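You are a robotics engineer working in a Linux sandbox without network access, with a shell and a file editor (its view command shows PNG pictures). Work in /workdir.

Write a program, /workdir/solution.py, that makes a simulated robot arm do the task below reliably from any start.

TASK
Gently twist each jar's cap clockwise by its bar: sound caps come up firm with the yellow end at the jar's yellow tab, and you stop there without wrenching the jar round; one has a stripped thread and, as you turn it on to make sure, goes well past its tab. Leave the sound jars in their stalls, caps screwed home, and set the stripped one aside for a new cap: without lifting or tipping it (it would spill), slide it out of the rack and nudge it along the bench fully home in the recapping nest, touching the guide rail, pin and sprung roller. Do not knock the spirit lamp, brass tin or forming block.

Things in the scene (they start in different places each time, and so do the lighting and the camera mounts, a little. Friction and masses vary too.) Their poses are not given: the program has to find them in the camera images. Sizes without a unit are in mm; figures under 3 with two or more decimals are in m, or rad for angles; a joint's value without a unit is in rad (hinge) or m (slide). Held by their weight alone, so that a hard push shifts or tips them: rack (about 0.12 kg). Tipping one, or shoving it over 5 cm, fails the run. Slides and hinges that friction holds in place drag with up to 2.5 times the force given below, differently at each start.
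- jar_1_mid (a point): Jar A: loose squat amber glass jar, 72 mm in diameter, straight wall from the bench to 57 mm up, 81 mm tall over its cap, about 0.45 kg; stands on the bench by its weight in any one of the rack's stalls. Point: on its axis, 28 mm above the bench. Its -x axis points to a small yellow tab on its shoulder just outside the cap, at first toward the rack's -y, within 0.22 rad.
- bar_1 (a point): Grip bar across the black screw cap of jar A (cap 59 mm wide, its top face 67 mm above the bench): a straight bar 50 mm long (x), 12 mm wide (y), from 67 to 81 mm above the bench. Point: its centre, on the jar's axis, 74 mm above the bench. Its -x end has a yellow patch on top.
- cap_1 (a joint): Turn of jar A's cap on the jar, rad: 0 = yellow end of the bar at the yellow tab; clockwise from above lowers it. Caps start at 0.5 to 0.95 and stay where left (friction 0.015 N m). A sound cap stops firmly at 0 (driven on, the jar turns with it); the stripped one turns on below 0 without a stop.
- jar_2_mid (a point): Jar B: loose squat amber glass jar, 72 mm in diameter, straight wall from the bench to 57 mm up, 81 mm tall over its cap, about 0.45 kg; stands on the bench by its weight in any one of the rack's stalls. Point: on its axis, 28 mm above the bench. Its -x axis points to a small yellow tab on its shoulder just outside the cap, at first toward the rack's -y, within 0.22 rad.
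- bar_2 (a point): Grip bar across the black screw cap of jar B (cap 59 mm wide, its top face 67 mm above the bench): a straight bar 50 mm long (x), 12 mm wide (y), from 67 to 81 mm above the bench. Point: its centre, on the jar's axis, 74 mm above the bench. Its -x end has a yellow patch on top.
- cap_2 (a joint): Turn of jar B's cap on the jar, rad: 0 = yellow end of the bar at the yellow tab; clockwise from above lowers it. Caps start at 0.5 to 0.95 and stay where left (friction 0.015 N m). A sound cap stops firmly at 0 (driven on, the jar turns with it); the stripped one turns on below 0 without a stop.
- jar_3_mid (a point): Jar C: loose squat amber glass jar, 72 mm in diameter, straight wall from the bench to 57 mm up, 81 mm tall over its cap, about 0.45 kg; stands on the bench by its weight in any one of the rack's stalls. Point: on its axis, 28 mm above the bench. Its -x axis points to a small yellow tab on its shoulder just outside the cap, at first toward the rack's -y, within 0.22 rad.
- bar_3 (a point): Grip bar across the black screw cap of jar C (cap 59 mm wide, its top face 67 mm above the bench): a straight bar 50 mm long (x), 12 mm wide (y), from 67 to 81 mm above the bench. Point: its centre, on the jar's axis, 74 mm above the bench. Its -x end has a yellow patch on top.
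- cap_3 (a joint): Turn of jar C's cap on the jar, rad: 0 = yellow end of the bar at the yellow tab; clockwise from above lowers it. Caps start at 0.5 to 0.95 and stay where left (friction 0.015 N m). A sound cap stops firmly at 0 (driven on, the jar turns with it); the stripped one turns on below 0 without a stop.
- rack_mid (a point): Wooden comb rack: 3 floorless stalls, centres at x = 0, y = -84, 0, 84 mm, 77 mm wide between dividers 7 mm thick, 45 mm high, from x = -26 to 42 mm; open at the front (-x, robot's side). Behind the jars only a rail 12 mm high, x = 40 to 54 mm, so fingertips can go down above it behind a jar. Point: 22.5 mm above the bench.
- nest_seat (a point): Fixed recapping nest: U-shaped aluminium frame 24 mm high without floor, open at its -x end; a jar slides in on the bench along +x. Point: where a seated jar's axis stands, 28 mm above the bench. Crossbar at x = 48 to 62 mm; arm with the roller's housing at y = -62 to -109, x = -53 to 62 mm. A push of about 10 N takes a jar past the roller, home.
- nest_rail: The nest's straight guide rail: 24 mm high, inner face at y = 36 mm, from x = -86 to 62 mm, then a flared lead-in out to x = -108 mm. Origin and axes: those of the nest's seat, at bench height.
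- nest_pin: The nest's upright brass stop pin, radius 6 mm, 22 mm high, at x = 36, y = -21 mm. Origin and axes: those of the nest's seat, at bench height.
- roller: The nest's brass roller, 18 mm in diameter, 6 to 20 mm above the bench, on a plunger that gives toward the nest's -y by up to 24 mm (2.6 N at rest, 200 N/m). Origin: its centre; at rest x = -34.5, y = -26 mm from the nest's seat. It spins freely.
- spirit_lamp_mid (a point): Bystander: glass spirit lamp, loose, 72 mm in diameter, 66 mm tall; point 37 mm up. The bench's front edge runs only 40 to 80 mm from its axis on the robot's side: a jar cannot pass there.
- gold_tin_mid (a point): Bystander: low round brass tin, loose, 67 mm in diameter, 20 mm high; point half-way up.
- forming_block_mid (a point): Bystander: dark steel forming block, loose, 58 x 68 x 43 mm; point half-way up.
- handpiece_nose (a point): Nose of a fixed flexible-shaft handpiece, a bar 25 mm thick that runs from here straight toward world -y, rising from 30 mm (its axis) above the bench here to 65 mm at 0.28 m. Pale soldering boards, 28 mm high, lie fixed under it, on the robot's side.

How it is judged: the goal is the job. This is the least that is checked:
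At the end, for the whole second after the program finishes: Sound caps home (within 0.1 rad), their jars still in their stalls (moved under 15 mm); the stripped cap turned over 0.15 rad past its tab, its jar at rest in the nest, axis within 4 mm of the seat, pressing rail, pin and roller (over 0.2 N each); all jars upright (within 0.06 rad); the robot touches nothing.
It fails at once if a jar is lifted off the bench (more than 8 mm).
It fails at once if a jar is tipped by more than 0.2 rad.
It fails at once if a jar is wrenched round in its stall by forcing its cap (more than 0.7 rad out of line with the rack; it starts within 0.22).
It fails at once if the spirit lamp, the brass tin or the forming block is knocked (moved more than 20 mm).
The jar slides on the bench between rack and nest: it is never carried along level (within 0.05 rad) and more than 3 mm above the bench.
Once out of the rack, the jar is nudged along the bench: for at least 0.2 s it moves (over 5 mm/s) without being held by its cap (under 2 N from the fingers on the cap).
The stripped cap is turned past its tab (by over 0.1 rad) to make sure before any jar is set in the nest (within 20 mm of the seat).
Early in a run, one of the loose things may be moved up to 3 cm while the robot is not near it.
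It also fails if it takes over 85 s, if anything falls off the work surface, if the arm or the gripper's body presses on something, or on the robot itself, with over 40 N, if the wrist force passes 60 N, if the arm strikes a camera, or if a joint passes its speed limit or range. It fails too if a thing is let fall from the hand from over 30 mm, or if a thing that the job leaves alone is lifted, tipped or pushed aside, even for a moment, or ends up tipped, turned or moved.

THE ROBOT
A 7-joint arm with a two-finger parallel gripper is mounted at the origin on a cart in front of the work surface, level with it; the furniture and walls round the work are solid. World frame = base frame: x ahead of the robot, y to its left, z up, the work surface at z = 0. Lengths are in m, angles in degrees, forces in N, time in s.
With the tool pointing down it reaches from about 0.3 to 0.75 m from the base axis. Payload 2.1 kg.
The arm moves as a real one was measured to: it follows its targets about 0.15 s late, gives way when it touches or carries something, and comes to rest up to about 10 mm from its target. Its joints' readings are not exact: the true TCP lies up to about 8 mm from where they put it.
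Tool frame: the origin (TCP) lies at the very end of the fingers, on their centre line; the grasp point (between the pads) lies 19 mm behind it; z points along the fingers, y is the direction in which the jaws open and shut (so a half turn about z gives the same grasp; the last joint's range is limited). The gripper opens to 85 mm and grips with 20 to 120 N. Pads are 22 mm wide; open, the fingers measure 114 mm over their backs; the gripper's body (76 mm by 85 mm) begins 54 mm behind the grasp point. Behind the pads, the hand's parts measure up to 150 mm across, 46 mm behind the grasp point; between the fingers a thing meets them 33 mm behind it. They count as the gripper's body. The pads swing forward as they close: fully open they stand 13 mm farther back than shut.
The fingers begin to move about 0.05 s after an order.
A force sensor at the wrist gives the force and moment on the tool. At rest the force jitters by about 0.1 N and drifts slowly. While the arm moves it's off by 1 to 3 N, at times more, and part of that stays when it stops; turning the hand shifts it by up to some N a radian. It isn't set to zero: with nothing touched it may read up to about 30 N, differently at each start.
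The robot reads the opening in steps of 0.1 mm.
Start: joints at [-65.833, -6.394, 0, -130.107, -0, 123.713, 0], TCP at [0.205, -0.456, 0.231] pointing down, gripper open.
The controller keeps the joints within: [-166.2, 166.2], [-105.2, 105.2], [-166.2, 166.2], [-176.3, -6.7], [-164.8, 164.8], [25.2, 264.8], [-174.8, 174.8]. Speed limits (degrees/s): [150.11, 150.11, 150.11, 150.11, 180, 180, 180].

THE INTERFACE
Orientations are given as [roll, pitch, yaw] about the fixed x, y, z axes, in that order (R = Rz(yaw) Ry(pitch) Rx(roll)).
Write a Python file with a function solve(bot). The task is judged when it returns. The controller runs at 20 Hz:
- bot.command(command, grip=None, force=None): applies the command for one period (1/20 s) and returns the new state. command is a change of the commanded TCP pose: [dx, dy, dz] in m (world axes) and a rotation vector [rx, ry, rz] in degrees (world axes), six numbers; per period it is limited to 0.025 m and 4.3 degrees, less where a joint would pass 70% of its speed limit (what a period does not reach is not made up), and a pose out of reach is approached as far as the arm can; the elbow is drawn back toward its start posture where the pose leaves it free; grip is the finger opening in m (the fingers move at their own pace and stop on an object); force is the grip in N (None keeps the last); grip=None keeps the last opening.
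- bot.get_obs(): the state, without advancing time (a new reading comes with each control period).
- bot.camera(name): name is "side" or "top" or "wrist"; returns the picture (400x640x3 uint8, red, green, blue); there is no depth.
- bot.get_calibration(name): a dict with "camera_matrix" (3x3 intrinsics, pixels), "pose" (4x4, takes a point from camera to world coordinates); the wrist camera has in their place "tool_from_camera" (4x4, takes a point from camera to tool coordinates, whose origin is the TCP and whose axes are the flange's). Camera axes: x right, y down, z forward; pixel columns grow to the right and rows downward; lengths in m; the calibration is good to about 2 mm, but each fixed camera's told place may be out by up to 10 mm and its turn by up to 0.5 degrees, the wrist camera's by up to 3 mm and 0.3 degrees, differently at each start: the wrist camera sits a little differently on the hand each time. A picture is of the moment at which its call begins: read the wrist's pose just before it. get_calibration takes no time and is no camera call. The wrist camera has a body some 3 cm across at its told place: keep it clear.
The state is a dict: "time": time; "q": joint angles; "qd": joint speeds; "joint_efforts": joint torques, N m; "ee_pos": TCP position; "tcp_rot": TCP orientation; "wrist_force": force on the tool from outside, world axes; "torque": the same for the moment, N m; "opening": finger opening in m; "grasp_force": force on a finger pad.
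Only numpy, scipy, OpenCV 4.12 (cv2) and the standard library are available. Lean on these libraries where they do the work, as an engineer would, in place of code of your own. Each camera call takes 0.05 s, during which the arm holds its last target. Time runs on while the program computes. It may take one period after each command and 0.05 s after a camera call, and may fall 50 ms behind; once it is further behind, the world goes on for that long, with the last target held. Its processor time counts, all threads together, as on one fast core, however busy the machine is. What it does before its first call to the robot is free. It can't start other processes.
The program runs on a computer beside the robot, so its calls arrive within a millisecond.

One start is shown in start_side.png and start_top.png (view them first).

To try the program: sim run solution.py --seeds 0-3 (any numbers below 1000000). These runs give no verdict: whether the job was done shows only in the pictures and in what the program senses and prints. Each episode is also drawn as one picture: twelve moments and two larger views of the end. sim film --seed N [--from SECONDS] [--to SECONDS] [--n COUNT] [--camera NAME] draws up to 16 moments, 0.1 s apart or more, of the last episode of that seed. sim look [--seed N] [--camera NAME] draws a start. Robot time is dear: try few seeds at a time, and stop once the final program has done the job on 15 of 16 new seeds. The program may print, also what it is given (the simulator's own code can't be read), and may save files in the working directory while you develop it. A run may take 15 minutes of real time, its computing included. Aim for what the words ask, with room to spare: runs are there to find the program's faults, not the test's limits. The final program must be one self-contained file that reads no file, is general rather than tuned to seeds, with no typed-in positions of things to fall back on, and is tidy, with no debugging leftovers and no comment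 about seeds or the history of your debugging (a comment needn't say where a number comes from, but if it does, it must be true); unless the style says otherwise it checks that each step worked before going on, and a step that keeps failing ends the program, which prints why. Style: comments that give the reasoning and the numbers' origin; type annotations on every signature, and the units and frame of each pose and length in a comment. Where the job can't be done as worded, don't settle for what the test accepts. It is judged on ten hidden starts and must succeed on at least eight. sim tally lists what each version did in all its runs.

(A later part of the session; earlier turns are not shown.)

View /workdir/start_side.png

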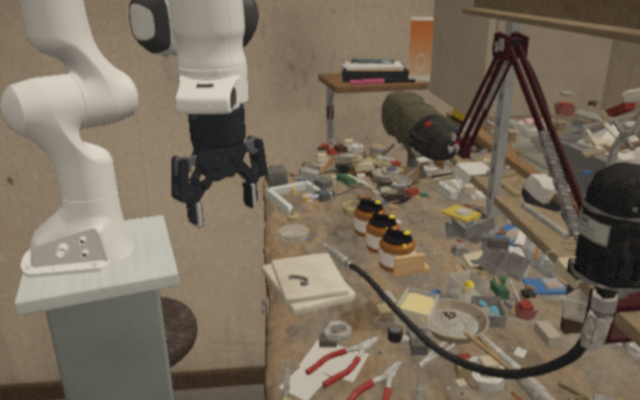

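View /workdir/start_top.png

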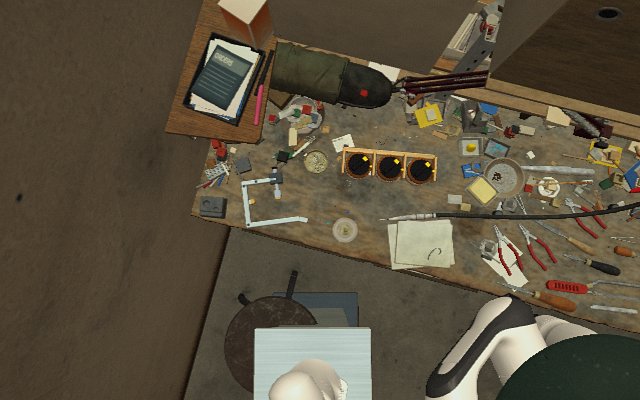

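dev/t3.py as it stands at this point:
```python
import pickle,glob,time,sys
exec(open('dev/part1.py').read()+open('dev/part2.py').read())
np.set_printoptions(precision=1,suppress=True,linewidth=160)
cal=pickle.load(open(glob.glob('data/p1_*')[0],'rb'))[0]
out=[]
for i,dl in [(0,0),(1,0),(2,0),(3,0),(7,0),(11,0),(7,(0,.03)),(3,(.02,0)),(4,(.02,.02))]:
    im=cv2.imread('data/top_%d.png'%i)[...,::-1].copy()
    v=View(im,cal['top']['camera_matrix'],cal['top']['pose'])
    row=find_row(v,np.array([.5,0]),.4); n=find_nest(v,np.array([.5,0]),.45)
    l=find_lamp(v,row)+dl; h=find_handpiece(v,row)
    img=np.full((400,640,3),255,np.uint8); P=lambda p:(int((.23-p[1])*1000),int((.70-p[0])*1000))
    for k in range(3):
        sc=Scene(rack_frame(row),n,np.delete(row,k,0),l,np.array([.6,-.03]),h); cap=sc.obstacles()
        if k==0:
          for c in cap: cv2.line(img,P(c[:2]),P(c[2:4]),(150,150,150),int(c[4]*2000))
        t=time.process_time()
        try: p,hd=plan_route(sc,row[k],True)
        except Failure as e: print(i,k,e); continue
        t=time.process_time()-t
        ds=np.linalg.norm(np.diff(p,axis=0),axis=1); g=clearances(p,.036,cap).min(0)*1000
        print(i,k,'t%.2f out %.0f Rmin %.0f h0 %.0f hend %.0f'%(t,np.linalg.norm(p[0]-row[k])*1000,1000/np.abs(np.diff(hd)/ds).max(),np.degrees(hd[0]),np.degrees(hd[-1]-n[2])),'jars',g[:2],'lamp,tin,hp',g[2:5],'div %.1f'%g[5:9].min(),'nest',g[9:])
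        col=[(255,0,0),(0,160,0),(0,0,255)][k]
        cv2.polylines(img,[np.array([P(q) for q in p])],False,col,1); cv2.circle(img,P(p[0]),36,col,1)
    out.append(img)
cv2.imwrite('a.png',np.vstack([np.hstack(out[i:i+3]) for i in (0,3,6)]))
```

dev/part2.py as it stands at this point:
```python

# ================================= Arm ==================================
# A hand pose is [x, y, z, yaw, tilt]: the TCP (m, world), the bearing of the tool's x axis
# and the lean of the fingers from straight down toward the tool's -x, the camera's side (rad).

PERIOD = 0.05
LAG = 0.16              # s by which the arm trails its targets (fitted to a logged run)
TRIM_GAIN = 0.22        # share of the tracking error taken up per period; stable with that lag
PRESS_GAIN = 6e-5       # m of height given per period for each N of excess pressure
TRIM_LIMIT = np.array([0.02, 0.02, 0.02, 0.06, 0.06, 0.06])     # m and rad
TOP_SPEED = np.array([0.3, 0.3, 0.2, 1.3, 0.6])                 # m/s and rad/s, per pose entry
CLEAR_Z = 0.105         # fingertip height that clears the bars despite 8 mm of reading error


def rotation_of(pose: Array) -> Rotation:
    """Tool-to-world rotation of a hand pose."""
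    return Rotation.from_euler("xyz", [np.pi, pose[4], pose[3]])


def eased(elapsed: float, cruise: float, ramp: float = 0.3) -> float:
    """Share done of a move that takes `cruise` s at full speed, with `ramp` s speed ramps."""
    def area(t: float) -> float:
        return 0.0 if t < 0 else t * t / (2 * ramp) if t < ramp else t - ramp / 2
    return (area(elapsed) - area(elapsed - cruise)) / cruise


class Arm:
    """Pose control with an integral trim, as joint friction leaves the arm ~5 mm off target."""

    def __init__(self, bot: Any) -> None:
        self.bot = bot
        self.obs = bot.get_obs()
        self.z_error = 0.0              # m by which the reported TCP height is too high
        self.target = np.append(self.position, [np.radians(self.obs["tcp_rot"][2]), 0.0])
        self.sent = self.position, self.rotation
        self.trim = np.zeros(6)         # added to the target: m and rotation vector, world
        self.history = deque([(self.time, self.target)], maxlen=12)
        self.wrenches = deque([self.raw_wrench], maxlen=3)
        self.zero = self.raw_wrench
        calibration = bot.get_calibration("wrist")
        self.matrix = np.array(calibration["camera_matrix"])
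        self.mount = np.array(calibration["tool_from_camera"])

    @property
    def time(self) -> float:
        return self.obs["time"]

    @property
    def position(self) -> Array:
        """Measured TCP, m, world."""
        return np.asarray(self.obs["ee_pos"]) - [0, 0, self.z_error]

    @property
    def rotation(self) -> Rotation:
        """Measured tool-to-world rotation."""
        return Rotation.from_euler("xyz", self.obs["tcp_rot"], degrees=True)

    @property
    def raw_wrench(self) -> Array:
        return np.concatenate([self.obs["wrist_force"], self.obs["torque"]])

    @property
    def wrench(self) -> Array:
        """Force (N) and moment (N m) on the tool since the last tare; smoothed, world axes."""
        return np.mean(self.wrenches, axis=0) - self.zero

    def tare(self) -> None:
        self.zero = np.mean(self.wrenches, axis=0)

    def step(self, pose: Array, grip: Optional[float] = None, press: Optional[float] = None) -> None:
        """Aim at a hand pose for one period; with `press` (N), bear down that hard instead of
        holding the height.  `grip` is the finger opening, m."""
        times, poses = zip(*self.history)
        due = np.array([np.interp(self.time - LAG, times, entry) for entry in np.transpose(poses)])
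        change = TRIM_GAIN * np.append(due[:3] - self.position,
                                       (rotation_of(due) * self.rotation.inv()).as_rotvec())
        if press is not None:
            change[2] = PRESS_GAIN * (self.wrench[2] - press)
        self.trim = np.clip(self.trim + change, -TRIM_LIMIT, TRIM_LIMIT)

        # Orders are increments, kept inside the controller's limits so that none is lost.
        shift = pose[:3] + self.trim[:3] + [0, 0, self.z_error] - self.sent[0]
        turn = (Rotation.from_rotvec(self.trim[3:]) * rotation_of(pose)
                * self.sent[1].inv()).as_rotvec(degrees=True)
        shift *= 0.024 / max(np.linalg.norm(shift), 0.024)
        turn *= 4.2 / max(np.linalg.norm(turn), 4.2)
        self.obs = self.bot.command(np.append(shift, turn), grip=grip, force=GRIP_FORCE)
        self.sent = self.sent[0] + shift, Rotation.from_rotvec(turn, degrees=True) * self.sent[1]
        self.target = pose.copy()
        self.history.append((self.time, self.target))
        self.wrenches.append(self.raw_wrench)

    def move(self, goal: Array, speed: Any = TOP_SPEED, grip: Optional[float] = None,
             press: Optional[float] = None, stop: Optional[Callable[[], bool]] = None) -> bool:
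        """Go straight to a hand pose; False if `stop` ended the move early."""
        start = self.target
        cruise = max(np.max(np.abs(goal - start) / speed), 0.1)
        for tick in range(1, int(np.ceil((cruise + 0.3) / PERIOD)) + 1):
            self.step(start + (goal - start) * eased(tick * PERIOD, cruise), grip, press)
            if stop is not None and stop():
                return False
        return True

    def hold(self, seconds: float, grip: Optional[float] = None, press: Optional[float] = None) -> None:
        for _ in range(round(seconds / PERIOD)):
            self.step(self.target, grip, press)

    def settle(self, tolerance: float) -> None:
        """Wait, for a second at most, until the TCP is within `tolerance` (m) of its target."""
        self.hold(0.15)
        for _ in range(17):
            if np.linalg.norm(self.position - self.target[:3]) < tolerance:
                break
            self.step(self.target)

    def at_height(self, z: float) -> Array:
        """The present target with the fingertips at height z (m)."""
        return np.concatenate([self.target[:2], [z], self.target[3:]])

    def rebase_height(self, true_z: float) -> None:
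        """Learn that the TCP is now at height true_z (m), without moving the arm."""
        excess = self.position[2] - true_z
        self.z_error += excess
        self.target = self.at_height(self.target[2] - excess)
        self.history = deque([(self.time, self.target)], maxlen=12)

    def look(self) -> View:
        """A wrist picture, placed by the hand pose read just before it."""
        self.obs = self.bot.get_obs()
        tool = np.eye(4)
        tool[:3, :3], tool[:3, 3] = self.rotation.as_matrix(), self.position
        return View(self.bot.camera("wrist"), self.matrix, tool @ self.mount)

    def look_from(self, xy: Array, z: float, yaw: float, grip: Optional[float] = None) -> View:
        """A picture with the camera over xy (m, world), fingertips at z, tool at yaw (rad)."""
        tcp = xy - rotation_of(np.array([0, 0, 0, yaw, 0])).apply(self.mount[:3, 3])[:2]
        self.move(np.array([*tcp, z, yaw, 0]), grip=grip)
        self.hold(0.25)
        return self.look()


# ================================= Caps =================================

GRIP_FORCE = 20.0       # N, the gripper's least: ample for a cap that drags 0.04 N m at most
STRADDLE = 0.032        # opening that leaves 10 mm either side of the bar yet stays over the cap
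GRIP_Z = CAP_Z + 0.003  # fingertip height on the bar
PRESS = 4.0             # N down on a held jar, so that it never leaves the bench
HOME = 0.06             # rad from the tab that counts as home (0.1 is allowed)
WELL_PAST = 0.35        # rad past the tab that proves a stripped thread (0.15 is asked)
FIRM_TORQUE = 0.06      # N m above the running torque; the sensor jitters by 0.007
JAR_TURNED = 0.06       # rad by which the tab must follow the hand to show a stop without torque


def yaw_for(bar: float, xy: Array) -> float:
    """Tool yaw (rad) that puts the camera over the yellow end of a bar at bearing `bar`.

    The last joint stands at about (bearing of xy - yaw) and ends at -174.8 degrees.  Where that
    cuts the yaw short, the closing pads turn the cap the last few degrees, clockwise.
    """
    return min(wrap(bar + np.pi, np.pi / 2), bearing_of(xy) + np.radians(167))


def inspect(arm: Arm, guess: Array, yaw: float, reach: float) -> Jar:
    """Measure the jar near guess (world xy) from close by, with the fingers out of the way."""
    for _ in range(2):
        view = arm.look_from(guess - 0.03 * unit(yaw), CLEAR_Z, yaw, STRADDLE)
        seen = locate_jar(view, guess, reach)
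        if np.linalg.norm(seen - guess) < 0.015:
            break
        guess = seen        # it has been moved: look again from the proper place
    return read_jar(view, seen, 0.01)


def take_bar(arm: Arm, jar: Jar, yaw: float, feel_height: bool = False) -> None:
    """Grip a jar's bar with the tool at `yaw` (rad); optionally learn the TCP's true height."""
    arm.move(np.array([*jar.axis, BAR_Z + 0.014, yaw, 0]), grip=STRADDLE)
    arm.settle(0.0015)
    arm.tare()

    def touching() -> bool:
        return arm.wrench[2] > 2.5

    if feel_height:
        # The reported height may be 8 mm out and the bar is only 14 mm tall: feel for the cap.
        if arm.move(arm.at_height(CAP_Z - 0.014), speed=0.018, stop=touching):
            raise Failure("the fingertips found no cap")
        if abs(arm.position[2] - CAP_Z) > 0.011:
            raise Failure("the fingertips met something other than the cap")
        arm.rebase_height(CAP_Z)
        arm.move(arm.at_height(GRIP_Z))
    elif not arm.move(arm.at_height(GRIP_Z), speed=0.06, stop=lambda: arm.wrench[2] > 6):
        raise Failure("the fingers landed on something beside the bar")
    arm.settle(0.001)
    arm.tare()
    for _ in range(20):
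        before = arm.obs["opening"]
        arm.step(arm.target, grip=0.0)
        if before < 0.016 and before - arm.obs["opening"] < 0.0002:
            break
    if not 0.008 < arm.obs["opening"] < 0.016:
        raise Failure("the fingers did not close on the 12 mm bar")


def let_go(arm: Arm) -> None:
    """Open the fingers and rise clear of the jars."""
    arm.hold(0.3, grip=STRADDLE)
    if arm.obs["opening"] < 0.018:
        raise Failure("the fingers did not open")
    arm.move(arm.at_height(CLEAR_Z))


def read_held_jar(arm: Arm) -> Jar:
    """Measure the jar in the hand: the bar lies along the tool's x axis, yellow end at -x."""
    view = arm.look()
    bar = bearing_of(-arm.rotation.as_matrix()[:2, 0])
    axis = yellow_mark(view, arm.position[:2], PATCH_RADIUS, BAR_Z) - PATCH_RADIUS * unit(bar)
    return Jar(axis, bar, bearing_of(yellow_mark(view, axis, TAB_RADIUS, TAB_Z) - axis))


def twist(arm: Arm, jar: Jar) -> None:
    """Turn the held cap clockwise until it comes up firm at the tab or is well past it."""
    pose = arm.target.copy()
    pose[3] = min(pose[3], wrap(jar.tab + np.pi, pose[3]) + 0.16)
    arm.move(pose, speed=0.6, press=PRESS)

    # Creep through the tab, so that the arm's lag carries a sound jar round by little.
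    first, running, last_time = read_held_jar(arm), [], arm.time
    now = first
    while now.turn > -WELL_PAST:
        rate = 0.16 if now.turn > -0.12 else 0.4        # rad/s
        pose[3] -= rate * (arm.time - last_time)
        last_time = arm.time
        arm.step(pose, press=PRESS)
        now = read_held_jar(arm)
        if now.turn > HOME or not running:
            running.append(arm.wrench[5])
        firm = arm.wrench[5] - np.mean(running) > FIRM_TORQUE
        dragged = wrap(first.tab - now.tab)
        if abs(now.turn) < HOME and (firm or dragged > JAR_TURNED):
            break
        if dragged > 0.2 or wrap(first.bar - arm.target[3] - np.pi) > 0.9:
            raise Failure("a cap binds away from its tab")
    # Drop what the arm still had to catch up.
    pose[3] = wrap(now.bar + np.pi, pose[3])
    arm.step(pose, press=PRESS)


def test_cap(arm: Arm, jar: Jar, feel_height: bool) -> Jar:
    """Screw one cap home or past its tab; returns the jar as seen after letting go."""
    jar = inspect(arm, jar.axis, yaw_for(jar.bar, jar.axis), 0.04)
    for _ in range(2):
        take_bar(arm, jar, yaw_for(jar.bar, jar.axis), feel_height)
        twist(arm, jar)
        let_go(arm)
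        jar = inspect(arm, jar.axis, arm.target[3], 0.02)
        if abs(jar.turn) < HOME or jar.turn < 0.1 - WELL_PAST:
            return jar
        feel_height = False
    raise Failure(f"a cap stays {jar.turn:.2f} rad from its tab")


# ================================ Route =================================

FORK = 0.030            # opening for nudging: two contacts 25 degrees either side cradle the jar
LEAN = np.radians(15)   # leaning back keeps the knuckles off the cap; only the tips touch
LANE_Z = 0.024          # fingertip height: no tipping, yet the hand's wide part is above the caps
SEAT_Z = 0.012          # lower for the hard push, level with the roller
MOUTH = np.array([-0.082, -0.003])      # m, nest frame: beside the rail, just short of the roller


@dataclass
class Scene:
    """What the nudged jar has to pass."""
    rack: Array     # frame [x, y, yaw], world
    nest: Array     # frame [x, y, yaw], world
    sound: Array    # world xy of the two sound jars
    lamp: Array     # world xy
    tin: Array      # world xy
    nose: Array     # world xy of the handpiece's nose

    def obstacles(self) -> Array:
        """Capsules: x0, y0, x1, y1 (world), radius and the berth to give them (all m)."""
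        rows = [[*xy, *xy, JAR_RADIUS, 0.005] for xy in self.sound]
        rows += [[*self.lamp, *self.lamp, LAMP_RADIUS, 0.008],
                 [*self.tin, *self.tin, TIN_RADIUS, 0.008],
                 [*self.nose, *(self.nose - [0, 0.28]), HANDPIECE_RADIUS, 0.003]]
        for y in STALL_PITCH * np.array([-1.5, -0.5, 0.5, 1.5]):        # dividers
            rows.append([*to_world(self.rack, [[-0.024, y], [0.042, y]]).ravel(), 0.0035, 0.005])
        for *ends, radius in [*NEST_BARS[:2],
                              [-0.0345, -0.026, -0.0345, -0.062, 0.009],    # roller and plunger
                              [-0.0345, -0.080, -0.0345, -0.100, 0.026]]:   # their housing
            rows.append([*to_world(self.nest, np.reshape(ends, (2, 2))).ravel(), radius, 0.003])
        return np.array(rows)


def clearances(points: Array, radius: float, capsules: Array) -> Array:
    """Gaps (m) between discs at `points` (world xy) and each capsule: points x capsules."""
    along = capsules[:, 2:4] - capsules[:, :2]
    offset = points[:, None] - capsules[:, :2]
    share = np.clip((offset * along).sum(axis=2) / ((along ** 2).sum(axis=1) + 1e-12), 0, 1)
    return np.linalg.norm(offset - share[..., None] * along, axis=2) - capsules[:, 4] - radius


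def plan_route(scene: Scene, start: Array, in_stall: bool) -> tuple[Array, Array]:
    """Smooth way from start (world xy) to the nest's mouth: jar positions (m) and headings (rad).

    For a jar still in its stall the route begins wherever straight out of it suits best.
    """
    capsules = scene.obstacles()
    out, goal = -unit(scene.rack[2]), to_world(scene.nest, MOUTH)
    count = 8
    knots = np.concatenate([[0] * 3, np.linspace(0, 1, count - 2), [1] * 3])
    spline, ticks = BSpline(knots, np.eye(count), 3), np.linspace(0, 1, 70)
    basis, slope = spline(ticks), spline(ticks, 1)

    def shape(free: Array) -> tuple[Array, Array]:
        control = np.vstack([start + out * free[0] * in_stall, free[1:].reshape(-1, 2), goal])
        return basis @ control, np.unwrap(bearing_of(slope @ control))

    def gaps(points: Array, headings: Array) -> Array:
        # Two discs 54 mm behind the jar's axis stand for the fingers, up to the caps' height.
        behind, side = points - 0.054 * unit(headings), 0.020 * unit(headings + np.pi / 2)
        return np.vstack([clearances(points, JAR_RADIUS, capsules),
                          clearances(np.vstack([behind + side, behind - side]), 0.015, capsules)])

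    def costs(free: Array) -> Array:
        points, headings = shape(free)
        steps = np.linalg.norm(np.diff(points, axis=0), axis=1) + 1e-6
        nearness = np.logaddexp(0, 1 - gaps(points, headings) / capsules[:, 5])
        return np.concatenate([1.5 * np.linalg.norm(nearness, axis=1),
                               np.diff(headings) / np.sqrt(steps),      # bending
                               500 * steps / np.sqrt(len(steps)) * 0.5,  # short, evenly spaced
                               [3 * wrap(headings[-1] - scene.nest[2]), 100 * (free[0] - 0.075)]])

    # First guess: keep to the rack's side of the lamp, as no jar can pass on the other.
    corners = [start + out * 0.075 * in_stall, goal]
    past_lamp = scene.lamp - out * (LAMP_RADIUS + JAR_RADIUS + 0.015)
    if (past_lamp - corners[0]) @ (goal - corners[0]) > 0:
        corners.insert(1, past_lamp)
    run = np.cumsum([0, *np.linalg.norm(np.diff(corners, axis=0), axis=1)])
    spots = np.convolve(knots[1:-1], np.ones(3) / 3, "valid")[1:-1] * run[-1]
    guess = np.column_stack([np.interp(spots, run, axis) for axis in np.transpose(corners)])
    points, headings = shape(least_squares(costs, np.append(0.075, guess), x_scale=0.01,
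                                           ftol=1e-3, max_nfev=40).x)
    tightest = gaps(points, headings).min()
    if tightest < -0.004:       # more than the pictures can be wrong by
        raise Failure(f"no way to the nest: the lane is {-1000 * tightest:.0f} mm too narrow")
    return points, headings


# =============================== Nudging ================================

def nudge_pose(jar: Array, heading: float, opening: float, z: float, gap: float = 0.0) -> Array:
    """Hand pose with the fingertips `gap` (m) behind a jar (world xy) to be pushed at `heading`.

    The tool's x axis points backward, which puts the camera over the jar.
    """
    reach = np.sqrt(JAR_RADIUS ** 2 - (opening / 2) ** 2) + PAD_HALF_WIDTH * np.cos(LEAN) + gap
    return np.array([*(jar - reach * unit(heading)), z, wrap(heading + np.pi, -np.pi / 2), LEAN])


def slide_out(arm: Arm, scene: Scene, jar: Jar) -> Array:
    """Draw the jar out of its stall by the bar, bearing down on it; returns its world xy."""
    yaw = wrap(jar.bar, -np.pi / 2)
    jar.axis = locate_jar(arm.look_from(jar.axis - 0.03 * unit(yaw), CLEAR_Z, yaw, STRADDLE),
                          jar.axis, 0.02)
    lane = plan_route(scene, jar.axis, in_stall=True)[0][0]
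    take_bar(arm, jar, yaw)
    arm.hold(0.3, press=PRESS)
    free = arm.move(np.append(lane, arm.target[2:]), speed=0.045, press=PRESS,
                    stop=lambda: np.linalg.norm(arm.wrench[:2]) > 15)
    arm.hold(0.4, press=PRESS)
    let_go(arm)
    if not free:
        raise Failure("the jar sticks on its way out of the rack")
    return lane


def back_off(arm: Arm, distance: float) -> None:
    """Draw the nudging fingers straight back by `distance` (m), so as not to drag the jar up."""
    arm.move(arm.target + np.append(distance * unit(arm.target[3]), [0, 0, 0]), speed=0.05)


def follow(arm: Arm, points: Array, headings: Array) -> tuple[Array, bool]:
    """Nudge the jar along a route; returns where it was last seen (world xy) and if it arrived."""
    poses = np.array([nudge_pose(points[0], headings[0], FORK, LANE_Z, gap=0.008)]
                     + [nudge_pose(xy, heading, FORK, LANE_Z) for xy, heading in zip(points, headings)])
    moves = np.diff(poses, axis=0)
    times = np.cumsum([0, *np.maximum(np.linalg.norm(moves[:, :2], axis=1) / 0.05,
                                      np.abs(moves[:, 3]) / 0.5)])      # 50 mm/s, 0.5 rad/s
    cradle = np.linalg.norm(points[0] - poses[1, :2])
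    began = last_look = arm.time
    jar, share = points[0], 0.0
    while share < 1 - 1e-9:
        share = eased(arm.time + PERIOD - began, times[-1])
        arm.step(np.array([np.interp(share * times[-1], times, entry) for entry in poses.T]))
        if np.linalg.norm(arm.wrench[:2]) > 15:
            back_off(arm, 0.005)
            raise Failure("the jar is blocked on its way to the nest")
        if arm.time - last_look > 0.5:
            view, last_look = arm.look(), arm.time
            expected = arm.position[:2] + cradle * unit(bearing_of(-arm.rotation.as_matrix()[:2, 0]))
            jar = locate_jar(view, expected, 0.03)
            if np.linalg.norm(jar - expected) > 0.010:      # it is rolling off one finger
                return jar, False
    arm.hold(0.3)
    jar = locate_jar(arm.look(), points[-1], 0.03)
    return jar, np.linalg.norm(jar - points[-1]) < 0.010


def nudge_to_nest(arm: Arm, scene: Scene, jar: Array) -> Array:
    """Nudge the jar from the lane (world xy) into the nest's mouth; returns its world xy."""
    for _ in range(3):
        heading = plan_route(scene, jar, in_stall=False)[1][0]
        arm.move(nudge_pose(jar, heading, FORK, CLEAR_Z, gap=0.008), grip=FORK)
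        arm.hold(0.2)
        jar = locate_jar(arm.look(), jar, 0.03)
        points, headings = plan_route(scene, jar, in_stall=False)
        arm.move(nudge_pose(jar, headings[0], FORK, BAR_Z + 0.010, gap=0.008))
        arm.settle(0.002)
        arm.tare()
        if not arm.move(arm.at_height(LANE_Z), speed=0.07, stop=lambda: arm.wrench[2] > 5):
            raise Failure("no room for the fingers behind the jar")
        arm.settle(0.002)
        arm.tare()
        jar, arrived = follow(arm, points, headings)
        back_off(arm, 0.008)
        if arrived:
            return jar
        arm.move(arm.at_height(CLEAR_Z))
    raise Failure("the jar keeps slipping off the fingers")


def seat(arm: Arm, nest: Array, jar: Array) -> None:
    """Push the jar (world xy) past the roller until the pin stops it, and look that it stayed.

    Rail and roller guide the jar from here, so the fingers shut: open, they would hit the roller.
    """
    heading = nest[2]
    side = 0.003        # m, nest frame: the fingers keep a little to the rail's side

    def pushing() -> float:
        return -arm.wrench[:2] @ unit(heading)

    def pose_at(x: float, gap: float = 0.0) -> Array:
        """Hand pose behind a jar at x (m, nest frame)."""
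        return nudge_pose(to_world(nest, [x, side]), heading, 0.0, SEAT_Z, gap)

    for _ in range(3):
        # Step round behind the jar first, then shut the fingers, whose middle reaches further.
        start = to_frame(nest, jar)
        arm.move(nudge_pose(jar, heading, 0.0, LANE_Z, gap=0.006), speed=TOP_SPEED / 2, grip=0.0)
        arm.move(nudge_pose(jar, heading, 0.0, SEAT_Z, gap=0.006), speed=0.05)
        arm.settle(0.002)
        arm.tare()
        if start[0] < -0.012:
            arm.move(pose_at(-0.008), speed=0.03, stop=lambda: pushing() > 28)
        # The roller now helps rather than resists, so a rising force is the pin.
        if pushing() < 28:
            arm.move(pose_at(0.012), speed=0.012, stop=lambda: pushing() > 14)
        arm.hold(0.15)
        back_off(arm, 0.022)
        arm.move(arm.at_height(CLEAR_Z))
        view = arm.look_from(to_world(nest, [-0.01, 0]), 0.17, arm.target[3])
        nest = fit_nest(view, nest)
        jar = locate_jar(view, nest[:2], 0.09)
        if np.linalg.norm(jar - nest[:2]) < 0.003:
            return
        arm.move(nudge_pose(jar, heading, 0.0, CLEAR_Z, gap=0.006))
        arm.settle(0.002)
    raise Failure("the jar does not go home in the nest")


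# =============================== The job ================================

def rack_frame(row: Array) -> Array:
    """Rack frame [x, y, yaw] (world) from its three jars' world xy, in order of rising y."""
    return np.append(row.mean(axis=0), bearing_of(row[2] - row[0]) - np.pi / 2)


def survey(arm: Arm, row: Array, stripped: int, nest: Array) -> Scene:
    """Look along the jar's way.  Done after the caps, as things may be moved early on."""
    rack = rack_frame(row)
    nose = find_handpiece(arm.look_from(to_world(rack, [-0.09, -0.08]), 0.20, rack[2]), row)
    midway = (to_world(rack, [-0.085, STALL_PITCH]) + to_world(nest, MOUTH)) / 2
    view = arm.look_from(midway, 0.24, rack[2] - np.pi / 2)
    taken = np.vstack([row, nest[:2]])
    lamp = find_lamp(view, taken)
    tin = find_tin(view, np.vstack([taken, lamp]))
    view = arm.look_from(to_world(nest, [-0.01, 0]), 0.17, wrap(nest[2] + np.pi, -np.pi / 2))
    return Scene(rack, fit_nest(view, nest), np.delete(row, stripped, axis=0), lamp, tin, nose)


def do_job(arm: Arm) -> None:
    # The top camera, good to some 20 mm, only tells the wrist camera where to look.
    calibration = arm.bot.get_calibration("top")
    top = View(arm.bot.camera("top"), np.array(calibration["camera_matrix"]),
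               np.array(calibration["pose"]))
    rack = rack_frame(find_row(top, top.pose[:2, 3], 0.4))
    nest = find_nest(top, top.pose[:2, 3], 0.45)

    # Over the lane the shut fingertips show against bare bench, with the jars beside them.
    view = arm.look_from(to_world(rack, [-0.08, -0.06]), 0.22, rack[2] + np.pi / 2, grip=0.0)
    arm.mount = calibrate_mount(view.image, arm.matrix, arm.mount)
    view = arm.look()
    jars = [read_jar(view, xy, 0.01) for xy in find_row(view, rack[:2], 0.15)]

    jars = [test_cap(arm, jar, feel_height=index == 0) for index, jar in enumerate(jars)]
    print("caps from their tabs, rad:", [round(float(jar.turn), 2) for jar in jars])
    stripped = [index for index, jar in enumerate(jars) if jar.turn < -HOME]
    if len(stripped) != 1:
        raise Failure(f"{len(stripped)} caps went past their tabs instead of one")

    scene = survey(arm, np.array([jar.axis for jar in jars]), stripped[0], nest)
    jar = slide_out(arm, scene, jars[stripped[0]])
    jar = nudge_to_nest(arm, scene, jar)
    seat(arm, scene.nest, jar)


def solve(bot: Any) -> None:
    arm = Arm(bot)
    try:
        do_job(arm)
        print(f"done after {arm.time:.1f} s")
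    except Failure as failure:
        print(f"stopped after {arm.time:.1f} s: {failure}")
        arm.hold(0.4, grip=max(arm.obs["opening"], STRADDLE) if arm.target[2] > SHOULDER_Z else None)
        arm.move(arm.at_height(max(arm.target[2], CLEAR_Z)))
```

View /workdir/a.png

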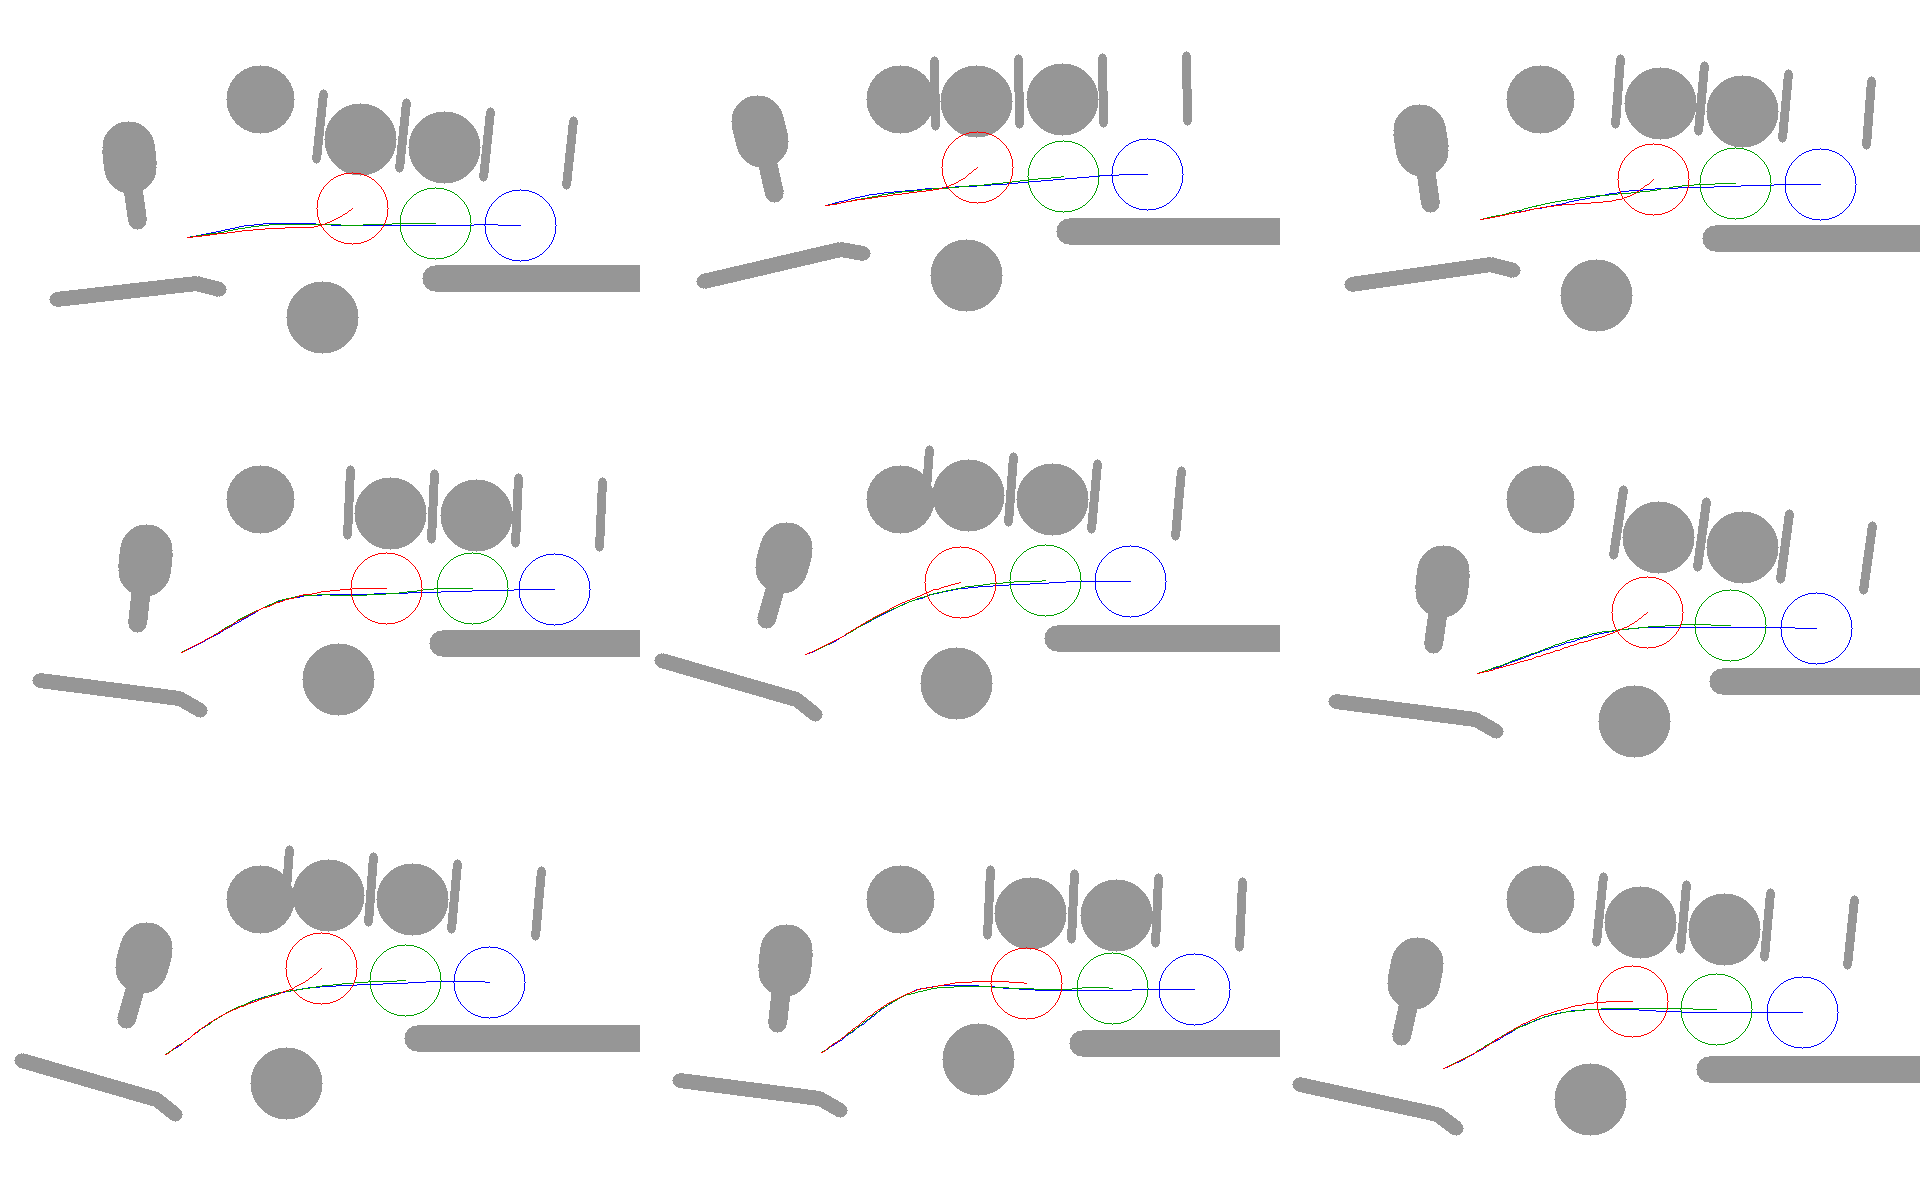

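```bash
cd /workdir; python3 - <<'E'
s=open('dev/part2.py').read()
s=s.replace('''        # Two discs 54 mm behind the jar's axis stand for the fingers, up to the caps' height.
        behind, side = points - 0.054 * unit(headings), 0.020 * unit(headings + np.pi / 2)
        return np.vstack([clearances(points, JAR_RADIUS, capsules),
                          clearances(np.vstack([behind + side, behind - side]), 0.015, capsules)])
''','''        # Three discs abreast, 54 mm behind the jar's axis, stand for the fingers up to cap height.
        behind, side = points - 0.054 * unit(headings), 0.020 * unit(headings + np.pi / 2)
        fingers = np.min([clearances(behind + k * side, 0.015, capsules) for k in (-1, 0, 1)], axis=0)
        return np.vstack([clearances(points, JAR_RADIUS, capsules), fingers])
''')
s=s.replace("if (past_lamp - corners[0]) @ (goal - corners[0]) > 0:","if (past_lamp - corners[0]) @ unit(bearing_of(goal - corners[0])) > 0.06:")
s=s.replace("500 * steps / np.sqrt(len(steps)) * 0.5,  # short, evenly spaced","30 * steps,                              # short, evenly spaced")
open('dev/part2.py','w').write(s)
E
OMP_NUM_THREADS=1 python3 dev/t3.py | grep -E '^[0-9]+ 2'
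cat dev/part1.py dev/part2.py > solution.py
cat > dev/rec.py <<'E'


# ---- recorder ----
import pickle, time as _time
_solve = solve
_L = dict(obs=[], views=[], calls=[], tgt=[])
def _wrapfn(name):
    f = globals()[name]
    def g(*a, **k):
        t0 = _L['arm'].time
        try:
            r = f(*a, **k)
        except Failure as e:
            _L['calls'].append((name, t0, _L['arm'].time, len(_L['views']) - 1, 'FAIL ' + str(e))); raise
        _L['calls'].append((name, t0, _L['arm'].time, len(_L['views']) - 1, r.__dict__.copy() if hasattr(r, '__dict__') else r)); return r
    globals()[name] = g
for _n in 'find_row find_nest calibrate_mount inspect take_bar twist read_held_jar let_go survey slide_out follow seat locate_jar fit_nest plan_route'.split(): _wrapfn(_n)
_step, _look, _init = Arm.step, Arm.look, Arm.__init__
def _s(self, pose, grip=None, press=None):
    _step(self, pose, grip, press); _L['obs'].append(self.obs); _L['tgt'].append(np.r_[self.time, pose, self.position, self.wrench, self.trim, self.obs['opening']])
def _l(self):
    v = _look(self); _L['views'].append((self.time, v.image, v.matrix, v.pose)); return v
def _i(self, bot):
    _init(self, bot); _L['arm'] = self
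Arm.step, Arm.look, Arm.__init__ = _s, _l, _i
def solve(bot):
    top = bot.camera('top')
    try: _solve(bot)
    finally:
        a = _L.pop('arm'); _L['z_error'] = a.z_error; _L['top'] = (top, bot.camera('top'), bot.get_calibration('top'))
        n = 'data/r_%d.pkl' % (_time.time() * 10 % 1e8); print(n, 'zerr', a.z_error, 'mount', a.mount[:3, 3] - bot.get_calibration('wrist')['tool_from_camera'][:3, 3])
        pickle.dump(_L, open(n, 'wb'))
E
cat > dev/go.sh <<'E'
cd /workdir; cat solution.py dev/rec.py > dev/run.py; sim run dev/run.py --seeds $1
E
time sh dev/go.sh 3
```

```text
0 2 t0.13 out 79 Rmin 184 h0 88 hend 5 jars [114.7  44.5] lamp,tin,hp [26.8 52.7 55.2] div 19.6 nest [ 3.   3.2  7.8 28.5]
1 2 t0.18 out 79 Rmin 281 h0 93 hend -3 jars [115.5  44.9] lamp,tin,hp [21.  20.5 55.9] div 18.0 nest [ 3.   3.2  7.8 28.5]
2 2 t0.13 out 82 Rmin 301 h0 93 hend 8 jars [113.8  43.6] lamp,tin,hp [30.5 30.4 32.4] div 24.2 nest [ 3.   3.2  7.8 28.5]
3 2 t0.07 out 75 Rmin 138 h0 90 hend 35 jars [112.2  43.6] lamp,tin,hp [16.5 33.1 28.9] div 14.7 nest [ 3.   3.2  7.8 28.3]
7 2 t0.22 out 87 Rmin 211 h0 104 hend 39 jars [117.6  51. ] lamp,tin,hp [23.  26.8 62.5] div 34.7 nest [ 3.   3.2  7.8 27.5]
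11 2 t0.07 out 84 Rmin 252 h0 96 hend 29 jars [117.2  48.4] lamp,tin,hp [25.7 70.6 49.7] div 29.7 nest [ 3.   3.2  7.8 28.5]
7 2 t0.05 out 78 Rmin 58 h0 130 hend 45 jars [113.9  45. ] lamp,tin,hp [14.6 26.8 66.4] div 29.9 nest [ 3.   3.2  7.8 24.4]
3 2 t0.21 out 70 Rmin 105 h0 83 hend 41 jars [110.2  40.3] lamp,tin,hp [ 5.5 22.9 32.3] div 6.5 nest [ 3.   3.2  7.8 27.1]
4 2 t0.10 out 80 Rmin 202 h0 90 hend 37 jars [116.4  44. ] lamp,tin,hp [22.  41.8 55. ] div 21.0 nest [ 3.   3.2  7.8 28. ]
seed 3: stopped at 70.21 s: the program stopped with an error, or used up its computing time (70.21 s, 0.26 s of it while the program computed)
  peaks (forces smoothed over 0.04 s; joint_speed as a share of its limit): {'wrist_N': 23.22, 'joint_speed': 0.57}
  printed:
    Traceback (most recent call last):
      File "/workdir/dev/run.py", line 890, in solve
        pickle.dump(_L, open(n, 'wb'))
        ~~~~~~~~~~~^^^^^^^^^^^^^^^^^^^
    OSError: [Errno 27] File too large
    caps from their tabs, rad: [-0.01, -0.45, -0.02]
    done after 70.1 s
    data/r_92231135.pkl zerr 0.005167238826165335 mount [-0.00298514 -0.00153689  0.00086945]
seed 3 drawn, picture: /workdir/pics/film_3_3.png
1 run

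real	2m27.855s
user	0m0.047s
sys	0m0.000s
```

View /workdir/pics/film_3_3.png

```bash
cd /workdir; ls -la data/r_*; rm data/r_*; wc -l solution.py; sed -i "s/(self.time, v.image, v.matrix, v.pose)/(self.time, v.image, v.matrix, v.pose)/; s/        pickle.dump(_L, open(n, 'wb'))/        _L['views'] = [(t, cv2.imencode('.jpg', i, [1, 93, cv2.IMWRITE_JPEG_SAMPLING_FACTOR, 0x111111])[1], k, p) for t, i, k, p in _L['views']]\n        pickle.dump(_L, open(n, 'wb'))/" dev/rec.py; tail -4 dev/rec.py
```

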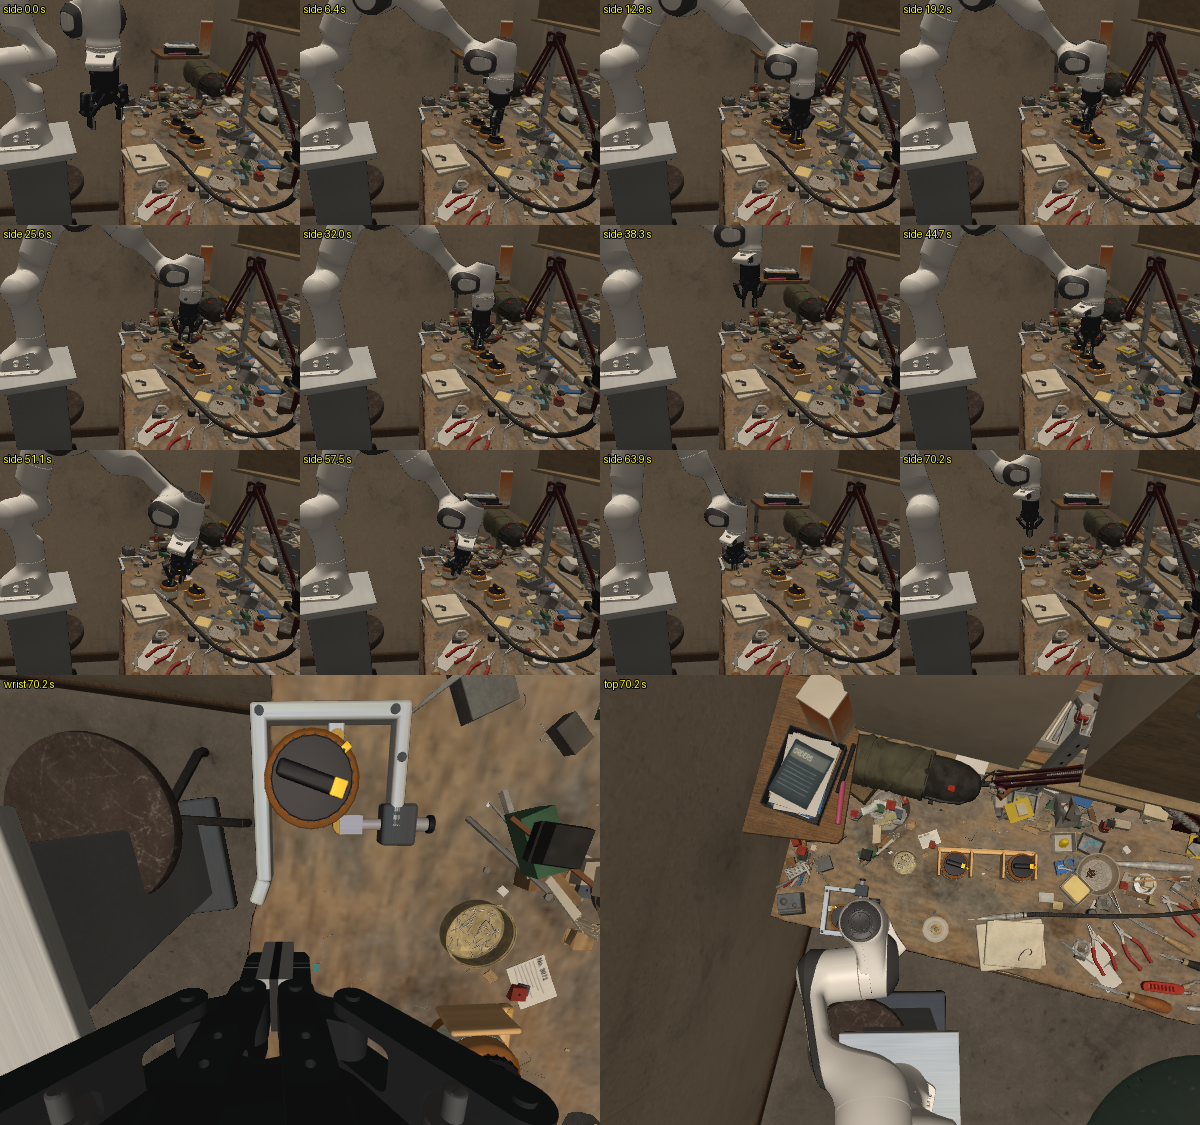

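```text
-rw-r--r-- 1 agent agent 67108864 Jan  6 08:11 data/r_92231135.pkl
858 solution.py
        a = _L.pop('arm'); _L['z_error'] = a.z_error; _L['top'] = (top, bot.camera('top'), bot.get_calibration('top'))
        n = 'data/r_%d.pkl' % (_time.time() * 10 % 1e8); print(n, 'zerr', a.z_error, 'mount', a.mount[:3, 3] - bot.get_calibration('wrist')['tool_from_camera'][:3, 3])
        _L['views'] = [(t, cv2.imencode('.jpg', i, [1, 93, cv2.IMWRITE_JPEG_SAMPLING_FACTOR, 0x111111])[1], k, p) for t, i, k, p in _L['views']]
        pickle.dump(_L, open(n, 'wb'))
```

```bash
cd /workdir; time sh dev/go.sh 1-2
cat > dev/an.py <<'E'
import pickle,sys,numpy as np,cv2
np.set_printoptions(precision=4,suppress=True,linewidth=200)
def load(f):
    L=pickle.load(open(f,'rb')); L['T']=np.array(L['tgt']); return L
def plot(L,t0,t1,out):
    T=L['T']; T=T[(T[:,0]>=t0)&(T[:,0]<=t1)]; t=T[:,0]; A=L['T']
    ref=np.array([np.interp(t-.16,A[:,0],A[:,k]) for k in (1,2,3)]).T
    rows=[('err mm',(T[:,6:9]-ref)*1e3,6),('z mm',T[:,8:9]*1e3-60,60),('F',T[:,9:12],25),('Tz',T[:,14:15],.3),('trim mm',T[:,15:18]*1e3,20)]
    W,H=1900,220; im=np.full((H*len(rows),W,3),255,np.uint8)
    for i,(n,d,s) in enumerate(rows):
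        for k in np.linspace(-1,1,5): y=int(i*H+H/2-k*H*.48); cv2.line(im,(0,y),(W,y),(210,210,210) if k else (120,120,120)); cv2.putText(im,'%g'%(k*s),(0,y),0,.4,(0,0,0))
        cv2.putText(im,n,(40,i*H+15),0,.5,(0,0,0))
        for k in range(d.shape[1]):
            cv2.polylines(im,[np.c_[(t-t0)/(t1-t0)*W,i*H+H/2-np.clip(d[:,k]/s,-1,1)*H*.48].astype(np.int32)],False,[(0,0,255),(0,160,0),(255,0,0)][k])
    for s in range(int(t0),int(t1)+1,2): x=int((s-t0)/(t1-t0)*W); cv2.line(im,(x,0),(x,im.shape[0]),(225,225,225)); cv2.putText(im,str(s),(x,im.shape[0]-3),0,.5,(0,0,0))
    cv2.imwrite(out,im)
if __name__=='__main__':
    L=load(sys.argv[1])
    for n,a,b,v,r in L['calls']:
        if n=='plan_route' and not isinstance(r,str): r=(r[0][[0,-1]].ravel(),r[1][[0,-1]])
        if n=='read_held_jar' and not isinstance(r,str):
            T=L['T']; i=np.searchsorted(T[:,0],a+1e-6)-1; r='%s turn %.3f tab %.3f tz %.3f fz %.1f'%(r['axis'],r['bar']-r['tab'],r['tab'],T[i,14],T[i,11])
        if n!='calibrate_mount': print('%-14s %.2f %.2f v%d'%(n,a,b,v),str(r).replace('np.float64','').replace('array','').replace('\n',''))
    plot(L,0,40,'a.png'); plot(L,38,78,'b.png')
E
ls data/r_*
```

```text
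seed 1: ran (6.36 s, 0.11 s of it while the program computed)
  peaks (forces smoothed over 0.04 s; joint_speed as a share of its limit): {'wrist_N': 1.97, 'joint_speed': 0.35}
  printed:
    stopped after 4.2 s: a jar is not where it was last seen
    data/r_92231648.pkl zerr 0.0 mount [-0.00397918 -0.00361673  0.00116106]
seed 2: ran (53.11 s, 0.21 s of it while the program computed)
  peaks (forces smoothed over 0.04 s; joint_speed as a share of its limit): {'wrist_N': 9.49, 'joint_speed': 0.67}
  printed:
    caps from their tabs, rad: [-0.01, -0.01, -0.44]
    stopped after 50.5 s: a jar is not where it was last seen
    data/r_92232624.pkl zerr 0.005091247496954249 mount [-0.0044856  -0.00101781  0.00130476]
seed 1 drawn, picture: /workdir/pics/film_5_1.png
seed 2 drawn, picture: /workdir/pics/film_5_2.png
2 run
data/r_92231648.pkl
data/r_92232624.pkl

real	2m9.646s
user	0m0.037s
sys	0m0.026s
```

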